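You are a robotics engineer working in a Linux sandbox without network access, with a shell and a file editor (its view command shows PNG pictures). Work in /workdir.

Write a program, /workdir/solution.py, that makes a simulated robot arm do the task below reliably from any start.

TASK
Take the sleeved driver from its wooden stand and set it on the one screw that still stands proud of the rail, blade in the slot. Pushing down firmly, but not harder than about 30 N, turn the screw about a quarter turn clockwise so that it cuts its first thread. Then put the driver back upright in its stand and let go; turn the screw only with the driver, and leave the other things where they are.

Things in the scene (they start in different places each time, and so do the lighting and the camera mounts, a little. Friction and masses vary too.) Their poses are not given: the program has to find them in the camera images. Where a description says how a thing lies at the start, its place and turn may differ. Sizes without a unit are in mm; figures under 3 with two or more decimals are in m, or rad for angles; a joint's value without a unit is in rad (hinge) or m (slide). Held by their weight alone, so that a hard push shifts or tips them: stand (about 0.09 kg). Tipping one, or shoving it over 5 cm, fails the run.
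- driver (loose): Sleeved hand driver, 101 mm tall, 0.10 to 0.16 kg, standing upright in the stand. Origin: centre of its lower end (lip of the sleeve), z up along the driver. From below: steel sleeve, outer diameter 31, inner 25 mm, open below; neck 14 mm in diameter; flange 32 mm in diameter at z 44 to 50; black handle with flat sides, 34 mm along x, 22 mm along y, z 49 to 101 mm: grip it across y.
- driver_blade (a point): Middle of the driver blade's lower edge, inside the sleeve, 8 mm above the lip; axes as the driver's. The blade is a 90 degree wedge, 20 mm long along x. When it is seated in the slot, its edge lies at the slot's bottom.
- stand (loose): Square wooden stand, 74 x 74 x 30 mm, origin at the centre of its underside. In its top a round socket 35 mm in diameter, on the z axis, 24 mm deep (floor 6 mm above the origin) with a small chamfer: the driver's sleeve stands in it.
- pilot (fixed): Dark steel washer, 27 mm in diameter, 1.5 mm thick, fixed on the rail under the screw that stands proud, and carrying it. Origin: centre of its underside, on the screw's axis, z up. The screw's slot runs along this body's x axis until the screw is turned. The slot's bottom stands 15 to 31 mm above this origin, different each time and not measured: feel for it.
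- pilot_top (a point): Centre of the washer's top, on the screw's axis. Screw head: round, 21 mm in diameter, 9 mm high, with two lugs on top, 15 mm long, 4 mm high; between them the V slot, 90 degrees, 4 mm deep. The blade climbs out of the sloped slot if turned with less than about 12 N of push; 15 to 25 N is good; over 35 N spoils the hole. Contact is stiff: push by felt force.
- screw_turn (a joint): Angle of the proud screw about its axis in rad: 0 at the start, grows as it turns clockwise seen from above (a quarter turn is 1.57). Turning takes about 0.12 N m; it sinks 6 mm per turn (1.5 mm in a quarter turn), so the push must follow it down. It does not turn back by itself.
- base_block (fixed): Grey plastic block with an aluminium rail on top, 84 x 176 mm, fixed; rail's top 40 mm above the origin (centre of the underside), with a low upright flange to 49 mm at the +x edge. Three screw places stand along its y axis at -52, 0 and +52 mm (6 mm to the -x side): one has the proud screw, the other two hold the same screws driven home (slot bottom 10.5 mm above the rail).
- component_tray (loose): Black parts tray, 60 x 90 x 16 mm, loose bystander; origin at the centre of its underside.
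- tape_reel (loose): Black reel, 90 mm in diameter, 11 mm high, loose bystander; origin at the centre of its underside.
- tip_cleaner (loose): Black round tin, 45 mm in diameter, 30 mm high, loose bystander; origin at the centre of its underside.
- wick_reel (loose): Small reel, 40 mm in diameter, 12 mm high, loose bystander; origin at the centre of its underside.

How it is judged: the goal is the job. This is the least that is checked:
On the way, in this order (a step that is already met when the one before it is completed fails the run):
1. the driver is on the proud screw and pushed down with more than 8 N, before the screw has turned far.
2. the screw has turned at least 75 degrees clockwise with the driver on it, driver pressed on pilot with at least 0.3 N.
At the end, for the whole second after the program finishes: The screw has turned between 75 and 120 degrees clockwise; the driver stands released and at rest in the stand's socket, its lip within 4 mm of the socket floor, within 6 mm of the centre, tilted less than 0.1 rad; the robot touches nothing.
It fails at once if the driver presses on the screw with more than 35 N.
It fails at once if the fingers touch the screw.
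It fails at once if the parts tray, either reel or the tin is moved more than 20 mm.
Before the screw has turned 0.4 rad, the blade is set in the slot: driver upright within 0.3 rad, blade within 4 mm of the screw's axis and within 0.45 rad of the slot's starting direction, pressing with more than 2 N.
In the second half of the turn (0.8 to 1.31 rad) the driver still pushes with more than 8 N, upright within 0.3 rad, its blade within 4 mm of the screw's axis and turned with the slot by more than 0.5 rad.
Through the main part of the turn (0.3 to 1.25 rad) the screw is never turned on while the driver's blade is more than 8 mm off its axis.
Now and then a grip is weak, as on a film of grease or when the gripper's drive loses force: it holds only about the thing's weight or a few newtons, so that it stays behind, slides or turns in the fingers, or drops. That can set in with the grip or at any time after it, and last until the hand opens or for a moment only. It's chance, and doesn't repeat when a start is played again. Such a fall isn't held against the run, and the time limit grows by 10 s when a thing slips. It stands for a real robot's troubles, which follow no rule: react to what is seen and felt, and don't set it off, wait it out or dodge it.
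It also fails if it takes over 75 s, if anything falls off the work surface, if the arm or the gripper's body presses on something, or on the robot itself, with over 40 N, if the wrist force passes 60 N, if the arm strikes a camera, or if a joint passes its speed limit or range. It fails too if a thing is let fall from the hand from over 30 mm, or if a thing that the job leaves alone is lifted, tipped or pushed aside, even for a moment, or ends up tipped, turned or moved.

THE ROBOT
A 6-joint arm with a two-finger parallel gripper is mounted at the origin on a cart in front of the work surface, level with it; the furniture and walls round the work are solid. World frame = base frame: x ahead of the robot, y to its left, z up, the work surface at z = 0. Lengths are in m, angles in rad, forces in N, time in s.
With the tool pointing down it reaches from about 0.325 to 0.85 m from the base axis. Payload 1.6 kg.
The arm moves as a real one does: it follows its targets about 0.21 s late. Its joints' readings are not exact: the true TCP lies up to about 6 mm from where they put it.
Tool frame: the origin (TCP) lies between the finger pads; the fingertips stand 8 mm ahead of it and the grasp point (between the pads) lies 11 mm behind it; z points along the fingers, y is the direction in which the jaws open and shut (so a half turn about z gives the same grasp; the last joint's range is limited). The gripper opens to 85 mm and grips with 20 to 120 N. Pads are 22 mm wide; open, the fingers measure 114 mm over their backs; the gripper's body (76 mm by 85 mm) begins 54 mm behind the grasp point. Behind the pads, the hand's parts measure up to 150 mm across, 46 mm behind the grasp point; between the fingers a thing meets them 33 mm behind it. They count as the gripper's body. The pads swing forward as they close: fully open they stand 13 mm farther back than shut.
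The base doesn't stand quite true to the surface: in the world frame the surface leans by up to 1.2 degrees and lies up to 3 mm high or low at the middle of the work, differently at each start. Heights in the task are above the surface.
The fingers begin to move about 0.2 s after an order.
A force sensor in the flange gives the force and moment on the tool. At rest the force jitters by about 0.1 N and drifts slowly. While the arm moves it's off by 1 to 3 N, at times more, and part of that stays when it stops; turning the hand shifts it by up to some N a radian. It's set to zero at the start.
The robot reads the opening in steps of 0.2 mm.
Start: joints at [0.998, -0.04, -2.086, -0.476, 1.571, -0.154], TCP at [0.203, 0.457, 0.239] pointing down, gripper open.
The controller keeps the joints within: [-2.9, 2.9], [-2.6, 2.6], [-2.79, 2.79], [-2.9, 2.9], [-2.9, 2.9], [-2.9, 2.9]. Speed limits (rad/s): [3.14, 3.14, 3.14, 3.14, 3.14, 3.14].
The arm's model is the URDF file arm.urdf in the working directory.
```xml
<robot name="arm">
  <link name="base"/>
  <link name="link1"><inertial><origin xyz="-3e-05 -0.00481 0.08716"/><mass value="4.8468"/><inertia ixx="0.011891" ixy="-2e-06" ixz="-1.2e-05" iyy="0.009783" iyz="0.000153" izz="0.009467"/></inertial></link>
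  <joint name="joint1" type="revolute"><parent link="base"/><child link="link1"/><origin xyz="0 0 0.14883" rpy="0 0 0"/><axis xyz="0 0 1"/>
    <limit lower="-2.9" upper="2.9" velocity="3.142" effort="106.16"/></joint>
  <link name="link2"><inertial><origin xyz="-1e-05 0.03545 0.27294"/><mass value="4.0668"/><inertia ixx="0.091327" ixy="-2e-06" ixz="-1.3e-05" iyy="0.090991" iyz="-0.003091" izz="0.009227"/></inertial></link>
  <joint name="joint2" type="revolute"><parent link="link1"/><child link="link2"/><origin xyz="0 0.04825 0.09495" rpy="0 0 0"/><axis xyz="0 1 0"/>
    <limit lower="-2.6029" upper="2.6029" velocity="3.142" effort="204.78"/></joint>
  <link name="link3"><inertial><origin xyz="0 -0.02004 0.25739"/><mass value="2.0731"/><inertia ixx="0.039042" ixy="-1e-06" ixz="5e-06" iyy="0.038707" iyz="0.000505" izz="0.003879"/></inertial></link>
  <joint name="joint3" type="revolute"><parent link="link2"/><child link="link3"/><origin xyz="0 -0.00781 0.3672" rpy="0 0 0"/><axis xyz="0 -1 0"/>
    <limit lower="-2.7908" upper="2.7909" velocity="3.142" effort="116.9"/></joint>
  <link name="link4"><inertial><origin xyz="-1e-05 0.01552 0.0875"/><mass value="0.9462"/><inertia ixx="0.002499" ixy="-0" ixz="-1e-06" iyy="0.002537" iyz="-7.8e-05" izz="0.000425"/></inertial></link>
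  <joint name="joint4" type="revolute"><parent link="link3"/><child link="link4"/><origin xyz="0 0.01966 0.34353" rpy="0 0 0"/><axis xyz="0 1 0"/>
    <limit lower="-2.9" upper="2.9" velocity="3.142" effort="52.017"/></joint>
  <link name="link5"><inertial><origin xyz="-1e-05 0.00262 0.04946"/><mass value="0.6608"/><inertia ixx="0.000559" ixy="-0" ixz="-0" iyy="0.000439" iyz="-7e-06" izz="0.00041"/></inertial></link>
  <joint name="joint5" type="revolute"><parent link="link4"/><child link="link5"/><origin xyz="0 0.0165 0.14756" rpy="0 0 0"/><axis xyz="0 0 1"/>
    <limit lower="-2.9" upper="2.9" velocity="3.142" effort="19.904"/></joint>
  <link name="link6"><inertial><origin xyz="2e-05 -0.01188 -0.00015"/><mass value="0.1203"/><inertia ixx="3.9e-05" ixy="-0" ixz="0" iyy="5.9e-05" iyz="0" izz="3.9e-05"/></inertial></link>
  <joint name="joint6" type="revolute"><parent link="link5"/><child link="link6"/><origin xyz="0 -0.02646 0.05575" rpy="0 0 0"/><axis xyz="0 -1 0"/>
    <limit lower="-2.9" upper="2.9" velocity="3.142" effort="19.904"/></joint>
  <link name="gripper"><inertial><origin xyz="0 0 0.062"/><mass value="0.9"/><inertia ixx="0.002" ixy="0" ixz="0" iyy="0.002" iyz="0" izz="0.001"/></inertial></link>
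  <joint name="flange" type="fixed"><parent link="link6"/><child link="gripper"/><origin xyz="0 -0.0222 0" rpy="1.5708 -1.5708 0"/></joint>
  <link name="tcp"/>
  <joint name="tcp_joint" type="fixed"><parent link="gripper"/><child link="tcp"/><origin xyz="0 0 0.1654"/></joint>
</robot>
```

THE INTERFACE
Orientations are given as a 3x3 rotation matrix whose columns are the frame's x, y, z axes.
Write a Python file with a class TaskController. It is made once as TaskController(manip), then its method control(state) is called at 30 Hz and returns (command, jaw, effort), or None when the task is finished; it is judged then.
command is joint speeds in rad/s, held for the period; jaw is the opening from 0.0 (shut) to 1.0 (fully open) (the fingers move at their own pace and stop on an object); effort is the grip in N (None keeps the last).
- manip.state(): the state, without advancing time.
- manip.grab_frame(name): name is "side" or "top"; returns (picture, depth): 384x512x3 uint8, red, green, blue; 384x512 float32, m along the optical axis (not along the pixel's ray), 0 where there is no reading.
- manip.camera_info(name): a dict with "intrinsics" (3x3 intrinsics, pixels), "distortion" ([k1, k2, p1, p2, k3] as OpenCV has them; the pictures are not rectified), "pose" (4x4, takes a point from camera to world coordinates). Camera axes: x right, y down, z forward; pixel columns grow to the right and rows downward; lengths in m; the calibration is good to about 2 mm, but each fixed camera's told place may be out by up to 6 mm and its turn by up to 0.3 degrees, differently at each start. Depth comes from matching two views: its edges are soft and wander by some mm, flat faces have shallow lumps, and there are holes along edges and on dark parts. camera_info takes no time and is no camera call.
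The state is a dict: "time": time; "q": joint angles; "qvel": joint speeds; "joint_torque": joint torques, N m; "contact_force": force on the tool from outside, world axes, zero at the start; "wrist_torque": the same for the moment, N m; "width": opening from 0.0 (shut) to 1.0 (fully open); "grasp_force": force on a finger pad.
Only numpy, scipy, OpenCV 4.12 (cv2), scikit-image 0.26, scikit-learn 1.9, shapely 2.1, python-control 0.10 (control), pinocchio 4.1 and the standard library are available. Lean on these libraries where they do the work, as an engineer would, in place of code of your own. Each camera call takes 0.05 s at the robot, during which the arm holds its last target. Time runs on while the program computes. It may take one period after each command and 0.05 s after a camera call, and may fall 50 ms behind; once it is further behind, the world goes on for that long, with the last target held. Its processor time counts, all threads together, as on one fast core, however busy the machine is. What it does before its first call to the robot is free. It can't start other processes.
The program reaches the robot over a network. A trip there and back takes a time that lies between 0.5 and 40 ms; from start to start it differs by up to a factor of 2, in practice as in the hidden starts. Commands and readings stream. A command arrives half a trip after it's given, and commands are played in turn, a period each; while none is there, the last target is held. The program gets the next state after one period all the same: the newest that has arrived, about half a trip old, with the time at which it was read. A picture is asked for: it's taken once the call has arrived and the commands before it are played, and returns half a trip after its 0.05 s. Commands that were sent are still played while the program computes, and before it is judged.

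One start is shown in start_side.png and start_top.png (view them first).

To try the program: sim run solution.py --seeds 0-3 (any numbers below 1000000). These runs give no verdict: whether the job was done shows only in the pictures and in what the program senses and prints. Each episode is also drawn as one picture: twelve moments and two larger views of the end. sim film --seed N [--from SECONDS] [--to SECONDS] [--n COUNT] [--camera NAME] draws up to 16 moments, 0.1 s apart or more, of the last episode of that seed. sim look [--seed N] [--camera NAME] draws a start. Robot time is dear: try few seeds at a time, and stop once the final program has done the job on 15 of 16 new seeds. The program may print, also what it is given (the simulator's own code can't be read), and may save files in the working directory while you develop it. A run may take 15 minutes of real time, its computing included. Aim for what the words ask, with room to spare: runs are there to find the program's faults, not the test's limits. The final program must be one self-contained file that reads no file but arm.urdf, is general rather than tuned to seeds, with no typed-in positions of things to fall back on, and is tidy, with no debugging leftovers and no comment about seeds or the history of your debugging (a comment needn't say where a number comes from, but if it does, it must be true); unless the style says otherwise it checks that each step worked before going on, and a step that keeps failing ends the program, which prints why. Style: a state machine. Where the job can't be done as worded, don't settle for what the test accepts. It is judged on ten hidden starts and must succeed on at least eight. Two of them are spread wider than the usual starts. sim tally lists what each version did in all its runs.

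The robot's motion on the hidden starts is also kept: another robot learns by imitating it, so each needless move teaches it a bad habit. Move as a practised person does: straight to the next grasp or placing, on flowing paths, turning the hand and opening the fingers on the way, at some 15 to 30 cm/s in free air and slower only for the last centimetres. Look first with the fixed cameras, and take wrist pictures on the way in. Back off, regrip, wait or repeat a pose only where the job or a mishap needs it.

View /workdir/start_side.png

View /workdir/start_top.png

```bash
cd /workdir; ls -la; cat arm.urdf | head -50; sim --help; sim run --help; sim look --help; sim film --help; nproc
```

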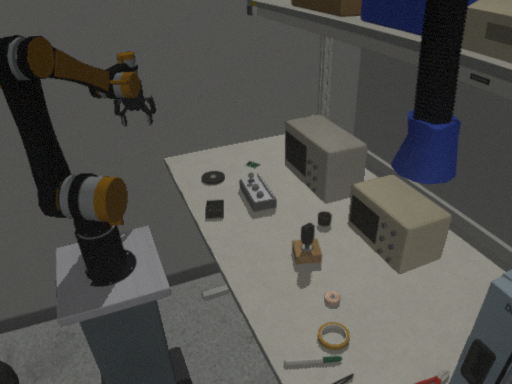

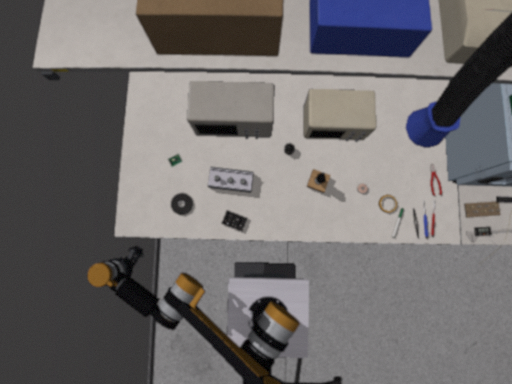

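```text
total 584
drwxr-xr-x  3 agent agent   4096 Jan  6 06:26 .
drwxr-xr-x 23 root  root    4096 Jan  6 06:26 ..
-rw-r--r--  1 agent agent   3058 Jan  1  1970 arm.urdf
drwxr-xr-x  2 agent agent   4096 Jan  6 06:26 pics
-rw-r--r--  1 agent agent 305772 Jan  1  1970 start_side.png
-rw-r--r--  1 agent agent 270544 Jan  1  1970 start_top.png
<robot name="arm">
  <link name="base"/>
  <link name="link1"><inertial><origin xyz="-3e-05 -0.00481 0.08716"/><mass value="4.8468"/><inertia ixx="0.011891" ixy="-2e-06" ixz="-1.2e-05" iyy="0.009783" iyz="0.000153" izz="0.009467"/></inertial></link>
  <joint name="joint1" type="revolute"><parent link="base"/><child link="link1"/><origin xyz="0 0 0.14883" rpy="0 0 0"/><axis xyz="0 0 1"/>
    <limit lower="-2.9" upper="2.9" velocity="3.142" effort="106.16"/></joint>
  <link name="link2"><inertial><origin xyz="-1e-05 0.03545 0.27294"/><mass value="4.0668"/><inertia ixx="0.091327" ixy="-2e-06" ixz="-1.3e-05" iyy="0.090991" iyz="-0.003091" izz="0.009227"/></inertial></link>
  <joint name="joint2" type="revolute"><parent link="link1"/><child link="link2"/><origin xyz="0 0.04825 0.09495" rpy="0 0 0"/><axis xyz="0 1 0"/>
    <limit lower="-2.6029" upper="2.6029" velocity="3.142" effort="204.78"/></joint>
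  <link name="link3"><inertial><origin xyz="0 -0.02004 0.25739"/><mass value="2.0731"/><inertia ixx="0.039042" ixy="-1e-06" ixz="5e-06" iyy="0.038707" iyz="0.000505" izz="0.003879"/></inertial></link>
  <joint name="joint3" type="revolute"><parent link="link2"/><child link="link3"/><origin xyz="0 -0.00781 0.3672" rpy="0 0 0"/><axis xyz="0 -1 0"/>
    <limit lower="-2.7908" upper="2.7909" velocity="3.142" effort="116.9"/></joint>
  <link name="link4"><inertial><origin xyz="-1e-05 0.01552 0.0875"/><mass value="0.9462"/><inertia ixx="0.002499" ixy="-0" ixz="-1e-06" iyy="0.002537" iyz="-7.8e-05" izz="0.000425"/></inertial></link>
  <joint name="joint4" type="revolute"><parent link="link3"/><child link="link4"/><origin xyz="0 0.01966 0.34353" rpy="0 0 0"/><axis xyz="0 1 0"/>
    <limit lower="-2.9" upper="2.9" velocity="3.142" effort="52.017"/></joint>
  <link name="link5"><inertial><origin xyz="-1e-05 0.00262 0.04946"/><mass value="0.6608"/><inertia ixx="0.000559" ixy="-0" ixz="-0" iyy="0.000439" iyz="-7e-06" izz="0.00041"/></inertial></link>
  <joint name="joint5" type="revolute"><parent link="link4"/><child link="link5"/><origin xyz="0 0.0165 0.14756" rpy="0 0 0"/><axis xyz="0 0 1"/>
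    <limit lower="-2.9" upper="2.9" velocity="3.142" effort="19.904"/></joint>
  <link name="link6"><inertial><origin xyz="2e-05 -0.01188 -0.00015"/><mass value="0.1203"/><inertia ixx="3.9e-05" ixy="-0" ixz="0" iyy="5.9e-05" iyz="0" izz="3.9e-05"/></inertial></link>
  <joint name="joint6" type="revolute"><parent link="link5"/><child link="link6"/><origin xyz="0 -0.02646 0.05575" rpy="0 0 0"/><axis xyz="0 -1 0"/>
    <limit lower="-2.9" upper="2.9" velocity="3.142" effort="19.904"/></joint>
  <link name="gripper"><inertial><origin xyz="0 0 0.062"/><mass value="0.9"/><inertia ixx="0.002" ixy="0" ixz="0" iyy="0.002" iyz="0" izz="0.001"/></inertial></link>
  <joint name="flange" type="fixed"><parent link="link6"/><child link="gripper"/><origin xyz="0 -0.0222 0" rpy="1.5708 -1.5708 0"/></joint>
  <link name="tcp"/>
  <joint name="tcp_joint" type="fixed"><parent link="gripper"/><child link="tcp"/><origin xyz="0 0 0.1654"/></joint>
</robot>usage: sim [-h] {run,look,film,tally} ...

positional arguments:
  {run,look,film,tally}

options:
  -h, --help            show this help message and exit
usage: sim run [-h] [--seeds SEEDS] [--film] program

positional arguments:
  program

options:
  -h, --help     show this help message and exit
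  --seeds SEEDS
  --film
usage: sim look [-h] [--seed SEED] [--camera CAMERA]

options:
  -h, --help       show this help message and exit
  --seed SEED
  --camera CAMERA
usage: sim film [-h] [--seed SEED] [--from START] [--to STOP] [--n N]
                [--camera CAMERA]

options:
  -h, --help       show this help message and exit
  --seed SEED
  --from START
  --to STOP
  --n N
  --camera CAMERA
4
```

```bash
cd /workdir; mkdir -p data; cat > cap.py <<'E'
import numpy as np, pickle, time, os, glob
class TaskController:
    def __init__(s, m):
        s.m=m
    def control(s, st):
        m=s.m; d={}
        for c in ('side','top'):
            d[c]=dict(info=m.camera_info(c), frames=[m.grab_frame(c) for _ in range(6)])
        d['state']=st
        n=len(glob.glob('data/cap*.pkl'))
        name='data/cap_%d.pkl'%int(time.time()*1000%1e9)
        pickle.dump(d,open(name,'wb'))
        print(name, st, m.state()['time'], d['side']['info'], d['top']['info'])
        return None
E
time sim run cap.py --seeds 0-1; ls data pics; sim tally
```

```text
seed 0: ran (1.91 s)
  peaks (forces smoothed over 0.04 s; joint_speed as a share of its limit): {'wrist_N': 0.02, 'joint_speed': 0.0}
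  printed:
    data/cap_216834262.pkl {'time': 0.0, 'q': array([ 0.99934081, -0.03978218, -2.08633731, -0.4734117 ,  1.5713424 ,
           -0.15383444]), 'qvel': array([ 0.0015636 , -0.0008816 , -0.00232112, -0.00072272, -0.00237758,
           -0.00016122]), 'joint_torque': array([-1.38259464e-02, -1.98059981e+01,  1.96270374e+01, -4.33094387e+00,
           -1.46851797e-02,  1.97143351e-02]), 'contact_force': array([0., 0., 0.]), 'wrist_torque': array([-4.07764706e-05, -5.73737968e-04,  3.47060064e-04]), 'grasp_force': 0.0, 'width': 0.9989929742388759} 0.6083 {'intrinsics': array([[410.64241737,   0.        , 259.37893042],
           [  0.        , 410.64241737, 194.19245717],
           [  0.        ,   0.        ,   1.        ]]), 'distortion': array([-0.12914559,  0.        ,  0.        ,  0.        ,  0.        ]), 'pose': array([[ 0.90681106, -0.24199376,  0.34515609,  0.05861921],
           [-0.42075321, -0.46969021,  0.77611716, -0.98226886],
           [-0.02569907, -0.84901715, -0.52773993,  0.75377655],
           [ 0.        ,  0.        ,  0.        ,  1.        ]])} {'intrinsics': array([[339.96964996,   0.        , 255.65364018],
           [  0.        , 339.96964996, 186.66022076],
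           [  0.        ,   0.        ,   1.        ]]), 'distortion': array([-0.06827865,  0.        ,  0.        ,  0.        ,  0.        ]), 'pose': array([[ 2.61061278e-03, -9.87050839e-01,  1.60386488e-01,
             3.18023462e-01],
           [-9.99957119e-01, -1.15164993e-03,  9.18882772e-03,
             4.86076085e-02],
           [-8.88513102e-03, -1.60403599e-01, -9.87011520e-01,
             1.35978759e+00],
           [ 0.00000000e+00,  0.00000000e+00,  0.00000000e+00,
             1.00000000e+00]])}
seed 1: ran (1.91 s)
  peaks (forces smoothed over 0.04 s; joint_speed as a share of its limit): {'wrist_N': 0.04, 'joint_speed': 0.0}
  printed:
    data/cap_216834005.pkl {'time': 0.0, 'q': array([ 0.99936598, -0.03797747, -2.08869558, -0.47345423,  1.57256413,
           -0.1537918 ]), 'qvel': array([-0.00063304,  0.00030765, -0.00247077, -0.00129889,  0.00281063,
            0.00245991]), 'joint_torque': array([-2.15073981e-01, -1.48175854e+01,  1.66220648e+01, -4.31493207e+00,
            1.08799558e-02,  4.58385212e-02]), 'contact_force': array([0., 0., 0.]), 'wrist_torque': array([0.00664995, 0.00443304, 0.00250577]), 'grasp_force': 0.0, 'width': 0.9989929742388759} 0.6083 {'intrinsics': array([[410.64241737,   0.        , 259.37893042],
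           [  0.        , 410.64241737, 194.19245717],
           [  0.        ,   0.        ,   1.        ]]), 'distortion': array([-0.12914559,  0.        ,  0.        ,  0.        ,  0.        ]), 'pose': array([[ 0.91294455, -0.25056191,  0.322104  ,  0.08902691],
           [-0.40737864, -0.51320051,  0.75542563, -0.96795816],
           [-0.02397695, -0.82088   , -0.57059718,  0.79373098],
           [ 0.        ,  0.        ,  0.        ,  1.        ]])} {'intrinsics': array([[339.96964996,   0.        , 255.65364018],
           [  0.        , 339.96964996, 186.66022076],
           [  0.        ,   0.        ,   1.        ]]), 'distortion': array([-0.06827865,  0.        ,  0.        ,  0.        ,  0.        ]), 'pose': array([[-0.01906155, -0.99259129,  0.11999663,  0.3397506 ],
           [-0.9998031 ,  0.01826142, -0.00776406,  0.05453589],
           [ 0.00551523, -0.120121  , -0.99274394,  1.35544529],
           [ 0.        ,  0.        ,  0.        ,  1.        ]])}
2 run
data:
cap_216834005.pkl
cap_216834262.pkl

pics:
version 1, cap.py: 2 runs, on seeds 0-1; peak wrist force 0 N, highest fall 0 mm, largest shift of a thing to be left alone 0 mm
The program as it stands hasn't run.

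real	0m29.947s
user	0m0.070s
sys	0m0.020s
```

```bash
cd /workdir; sim run cap.py --seeds 2-15 > cap.log; grep -E -o "^seed [0-9]+|data/cap_[0-9]+.pkl" cap.log | paste - - | while read a n f; do mv $f data/s$n.pkl; done; mv data/cap_216834262.pkl data/s0.pkl; mv data/cap_216834005.pkl data/s1.pkl; ls data pics; sim look --seed 0; sim look --seed 0 --camera foo; ls pics
cat > v.py <<'E'
import pickle, numpy as np, cv2
for c in ('side','top'):
    ims=[]
    for s in range(16):
        d=pickle.load(open(f'data/s{s}.pkl','rb'))
        ims.append(d[c]['frames'][0][0][:,:,::-1])
    cv2.imwrite(f'pics/all_{c}.png',np.vstack([np.hstack(ims[i*4:i*4+4]) for i in range(4)]))
E
python3 v.py
```

View /workdir/pics/all_side.png

View /workdir/pics/all_top.png

```text
data:
s0.pkl
s1.pkl
s10.pkl
s11.pkl
s12.pkl
s13.pkl
s14.pkl
s15.pkl
s2.pkl
s3.pkl
s4.pkl
s5.pkl
s6.pkl
s7.pkl
s8.pkl
s9.pkl

pics:
picture: /workdir/pics/look_1.png
look_1.png
refused: cameras: side, top
```

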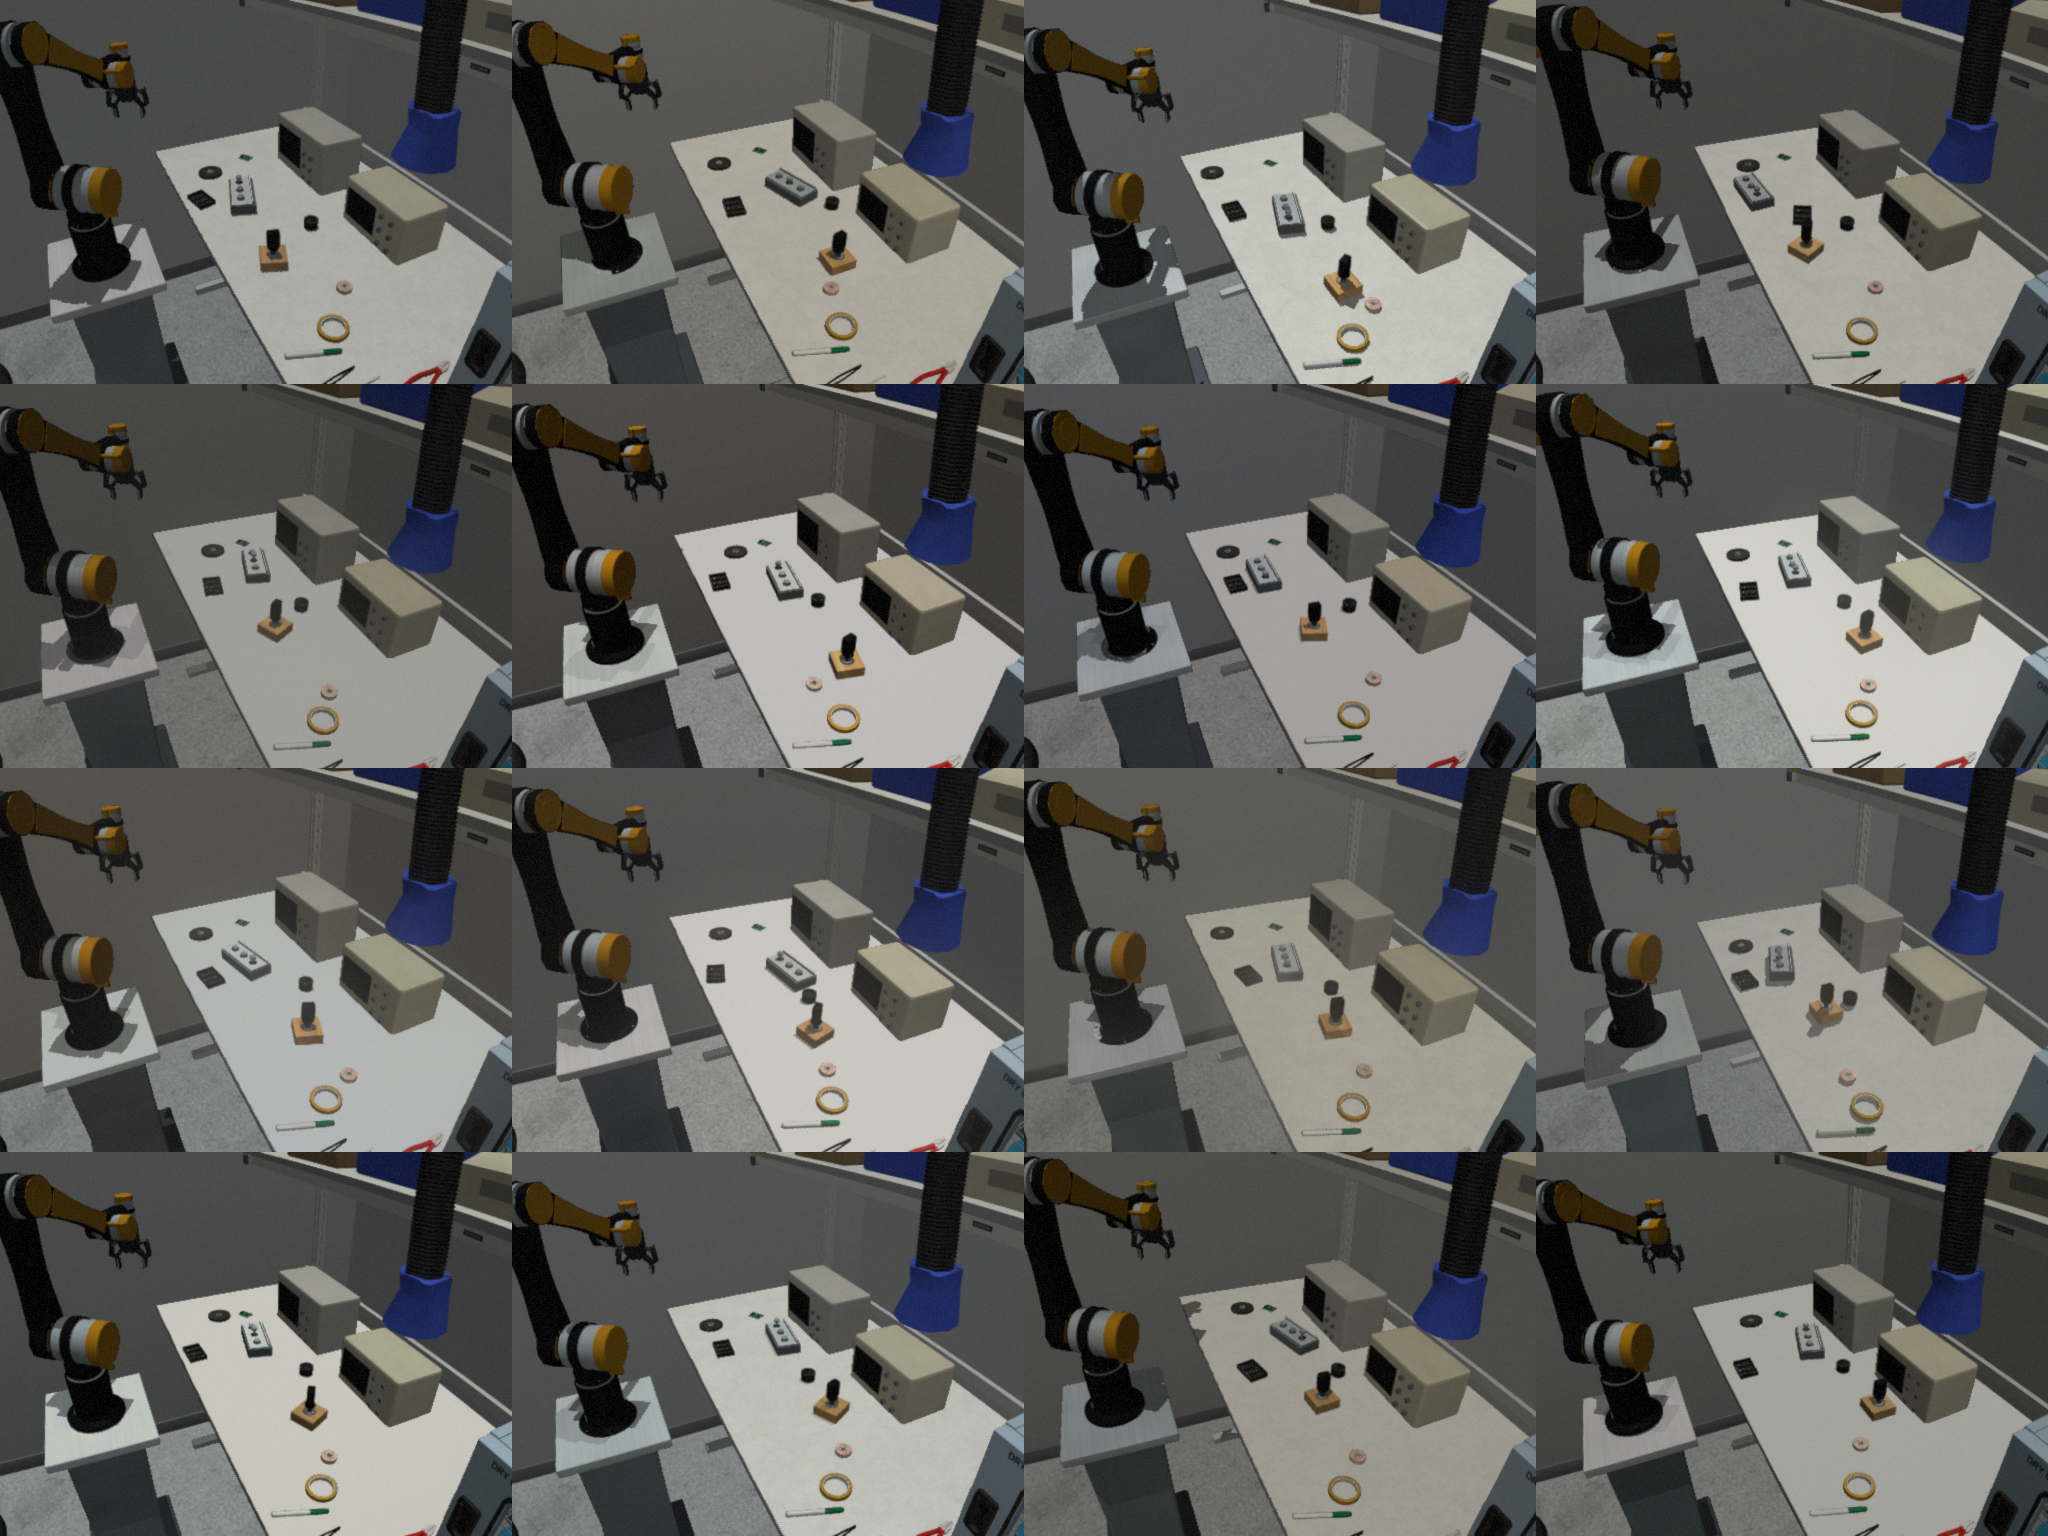

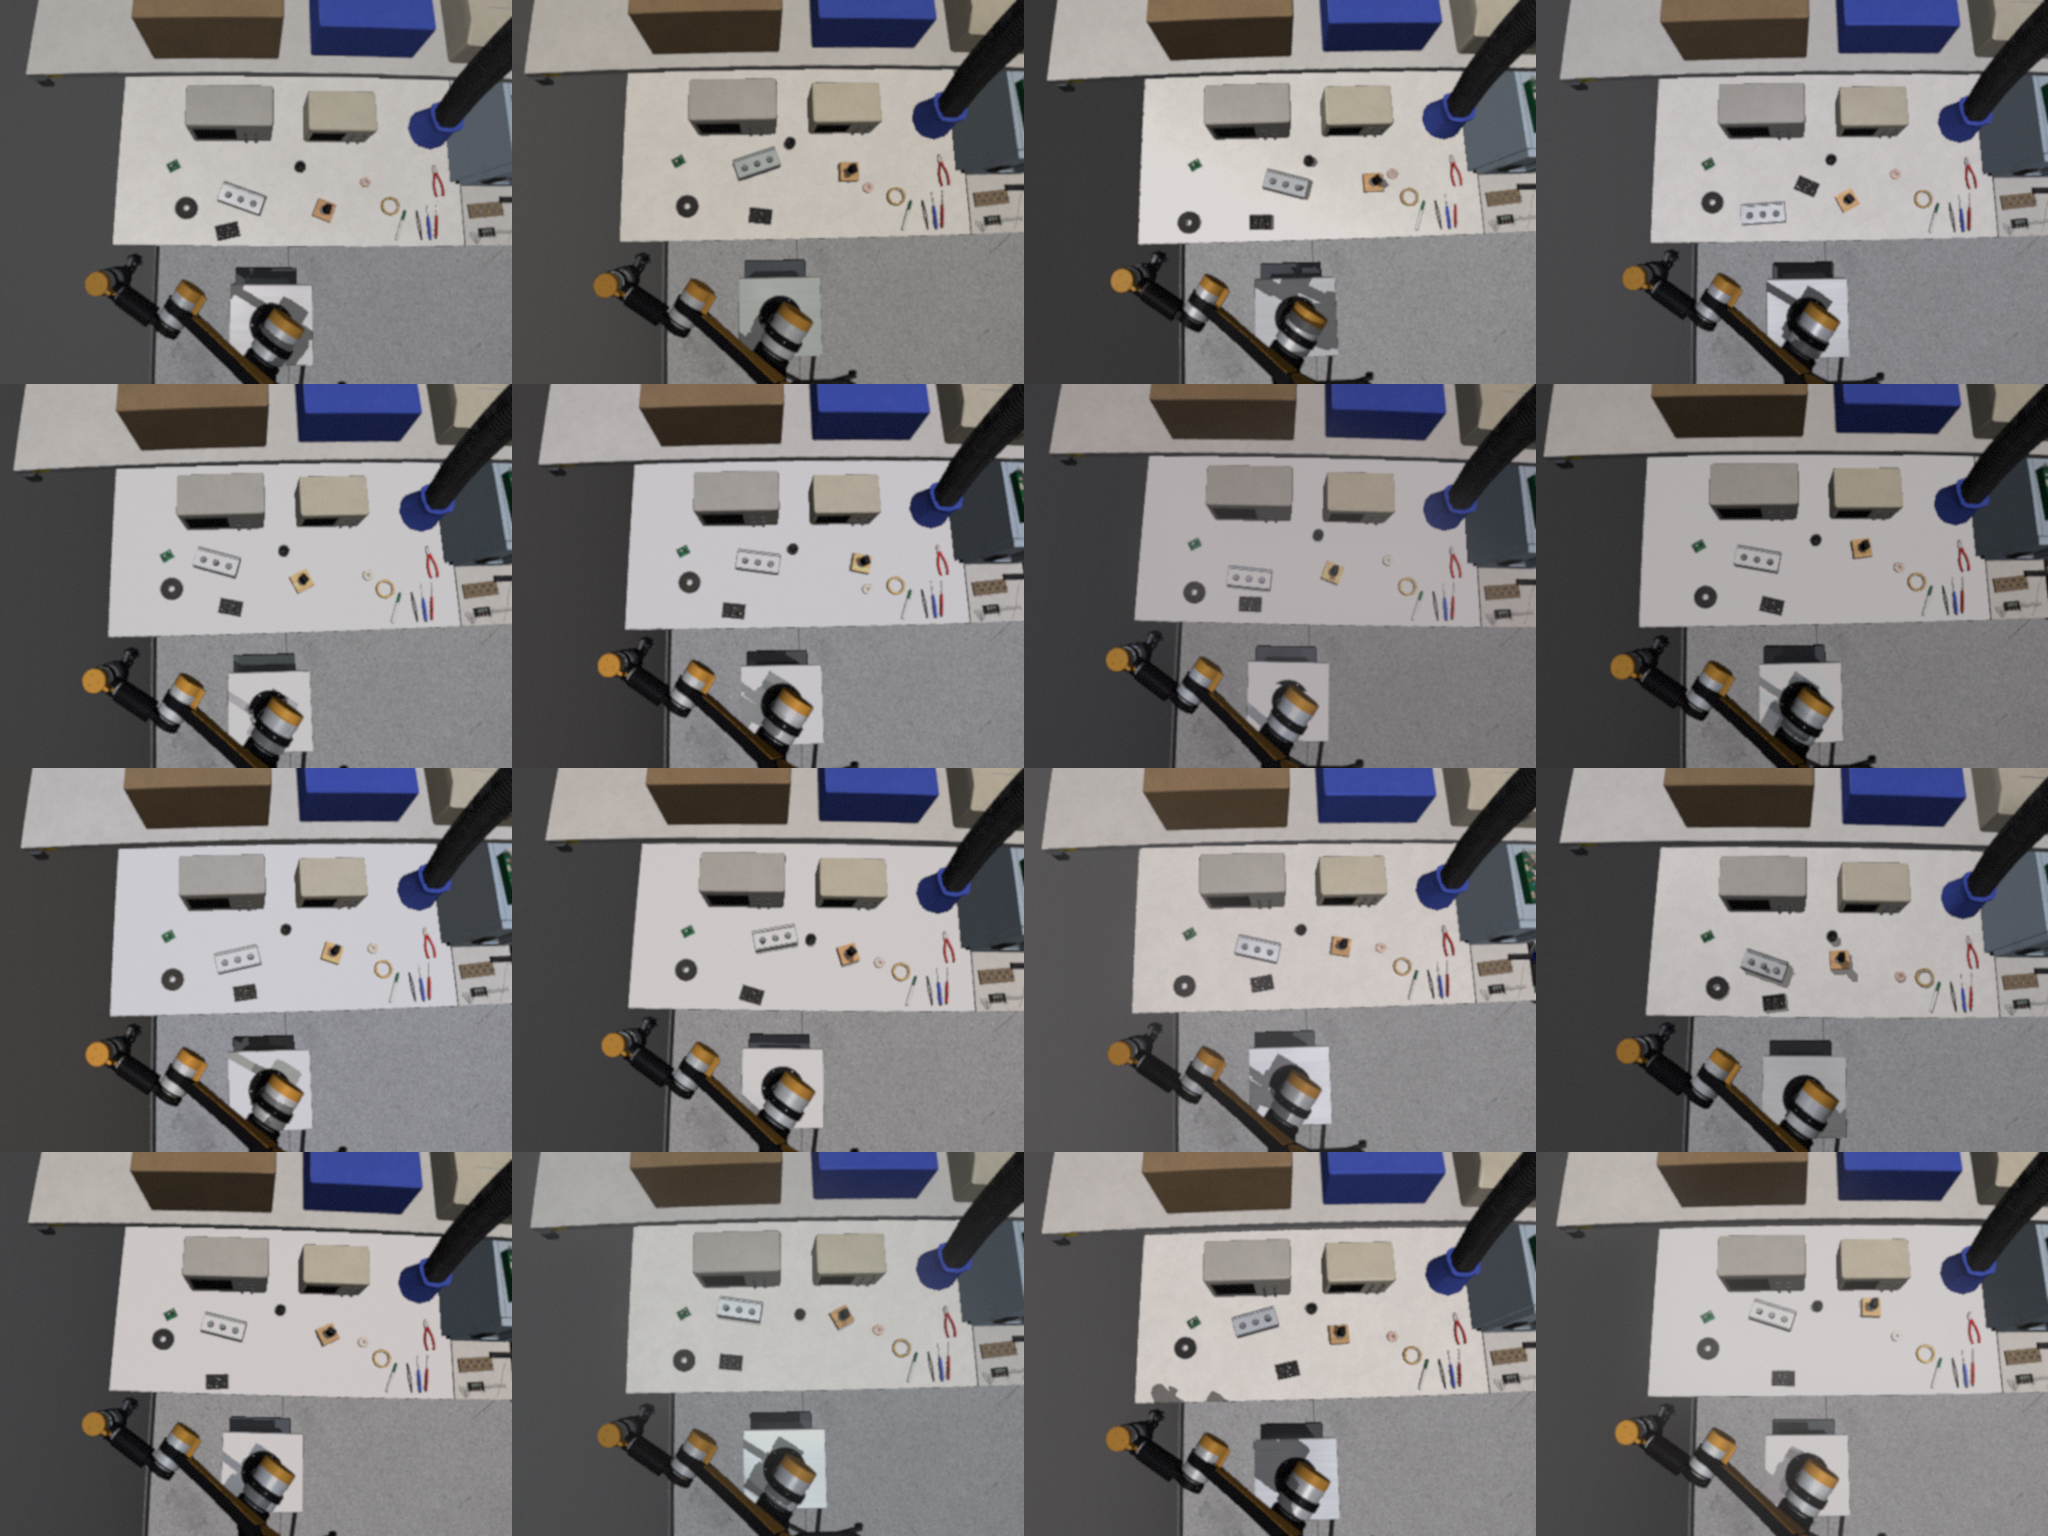

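```bash
cd /workdir; cat > com.py <<'E'
import pickle, numpy as np, cv2
def load(s): return pickle.load(open(f'data/s{s}.pkl','rb'))
def rays(info):
    u,v=np.meshgrid(np.arange(512.),np.arange(384.))
    p=cv2.undistortPointsIter(np.stack([u,v],-1).reshape(-1,1,2),info['intrinsics'],info['distortion'],None,None,(3,20,1e-9)).reshape(384,512,2)
    return np.dstack([p,np.ones((384,512))])
def cloud(c,n=6):
    D=np.array([f[1] for f in c['frames'][:n]]); k=(D>0).sum(0); d=D.sum(0)/np.maximum(k,1); d[k==0]=np.nan
    T=c['info']['pose']
    return (rays(c['info'])*d[...,None])@T[:3,:3].T+T[:3,3]
def proj(info,P):
    T=np.linalg.inv(info['pose']); X=np.atleast_2d(P)@T[:3,:3].T+T[:3,3]
    return cv2.projectPoints(X,np.zeros(3),np.zeros(3),info['intrinsics'],info['distortion'])[0].reshape(-1,2)
def img(c): return np.mean([f[0] for f in c['frames']],0)
E
cat > v2.py <<'E'
from com import *
from scipy import ndimage as ni
rowsB=[];rowsS=[]
for s in range(16):
    d=load(s); P=cloud(d['top'])
    m=(P[...,2]>0.022)&(P[...,0]>0.28)&(P[...,0]<0.67)&(abs(P[...,1])<0.42)
    l,n=ni.label(m); cs=[]
    for i in range(1,n+1):
        q=P[l==i]
        if len(q)>100: cs.append((len(q),q.mean(0),q[:,2].max()))
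    cs.sort(key=lambda a:-a[0]); print(s,[(a,b.round(3),round(c,3)) for a,b,c in cs])
    for rows,c in ((rowsB,cs[0][1]),(rowsS,cs[1][1])):
        r=[]
        for cam in('top','side'):
            u,v=proj(d[cam]['info'],c)[0].round().astype(int); h=30
            I=img(d[cam])[v-h:v+h,u-h:u+h,::-1]; I=np.clip(I/I.max()*255,0,255).astype(np.uint8)
            Z=cloud(d[cam])[v-h:v+h,u-h:u+h,2]
            Zc=cv2.applyColorMap(np.clip(np.nan_to_num(Z+.01)/.12*255,0,255).astype(np.uint8),cv2.COLORMAP_TURBO); Zc[np.isnan(Z)]=0
            r+=[cv2.resize(I,None,fx=8,fy=8,interpolation=cv2.INTER_CUBIC),cv2.resize(Zc,None,fx=8,fy=8,interpolation=0)]
        rows.append(np.hstack(r))
for k in range(4):
    cv2.imwrite(f'pics/B{k}.png',np.vstack(rowsB[4*k:4*k+4])); cv2.imwrite(f'pics/S{k}.png',np.vstack(rowsS[4*k:4*k+4]))
d=load(0)
for c in('top','side'):
    F=np.array([f[0] for f in d[c]['frames']],float); D=np.array([f[1] for f in d[c]['frames']])
    print(c,F.std(0)[220:240,280:300].mean(), D.std(0)[220:240,280:300].mean(), cloud(d[c])[220:240,280:300,2].std())
E
python3 v2.py
```

View /workdir/pics/B0.png

View /workdir/pics/S0.png

```text
0 [(1372, array([ 0.655, -0.408,  0.714]), np.float64(0.833)), (1002, array([0.489, 0.119, 0.046]), np.float64(0.071)), (377, array([ 0.442, -0.203,  0.049]), np.float64(0.114)), (235, array([ 0.645, -0.412,  0.418]), np.float64(0.449)), (183, array([0.463, 0.343, 0.024]), np.float64(0.027)), (109, array([ 0.619, -0.115,  0.032]), np.float64(0.037))]
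Traceback (most recent call last):
  File "/workdir/v2.py", line 16, in <module>
    I=img(d[cam])[v-h:v+h,u-h:u+h,::-1]; I=np.clip(I/I.max()*255,0,255).astype(np.uint8)
                                                     ~~~~~^^
ValueError: zero-size array to reduction operation maximum which has no identity
```

```text
The path /workdir/pics/B0.png does not exist. Please provide a valid path.
```

```text
The path /workdir/pics/S0.png does not exist. Please provide a valid path.
```

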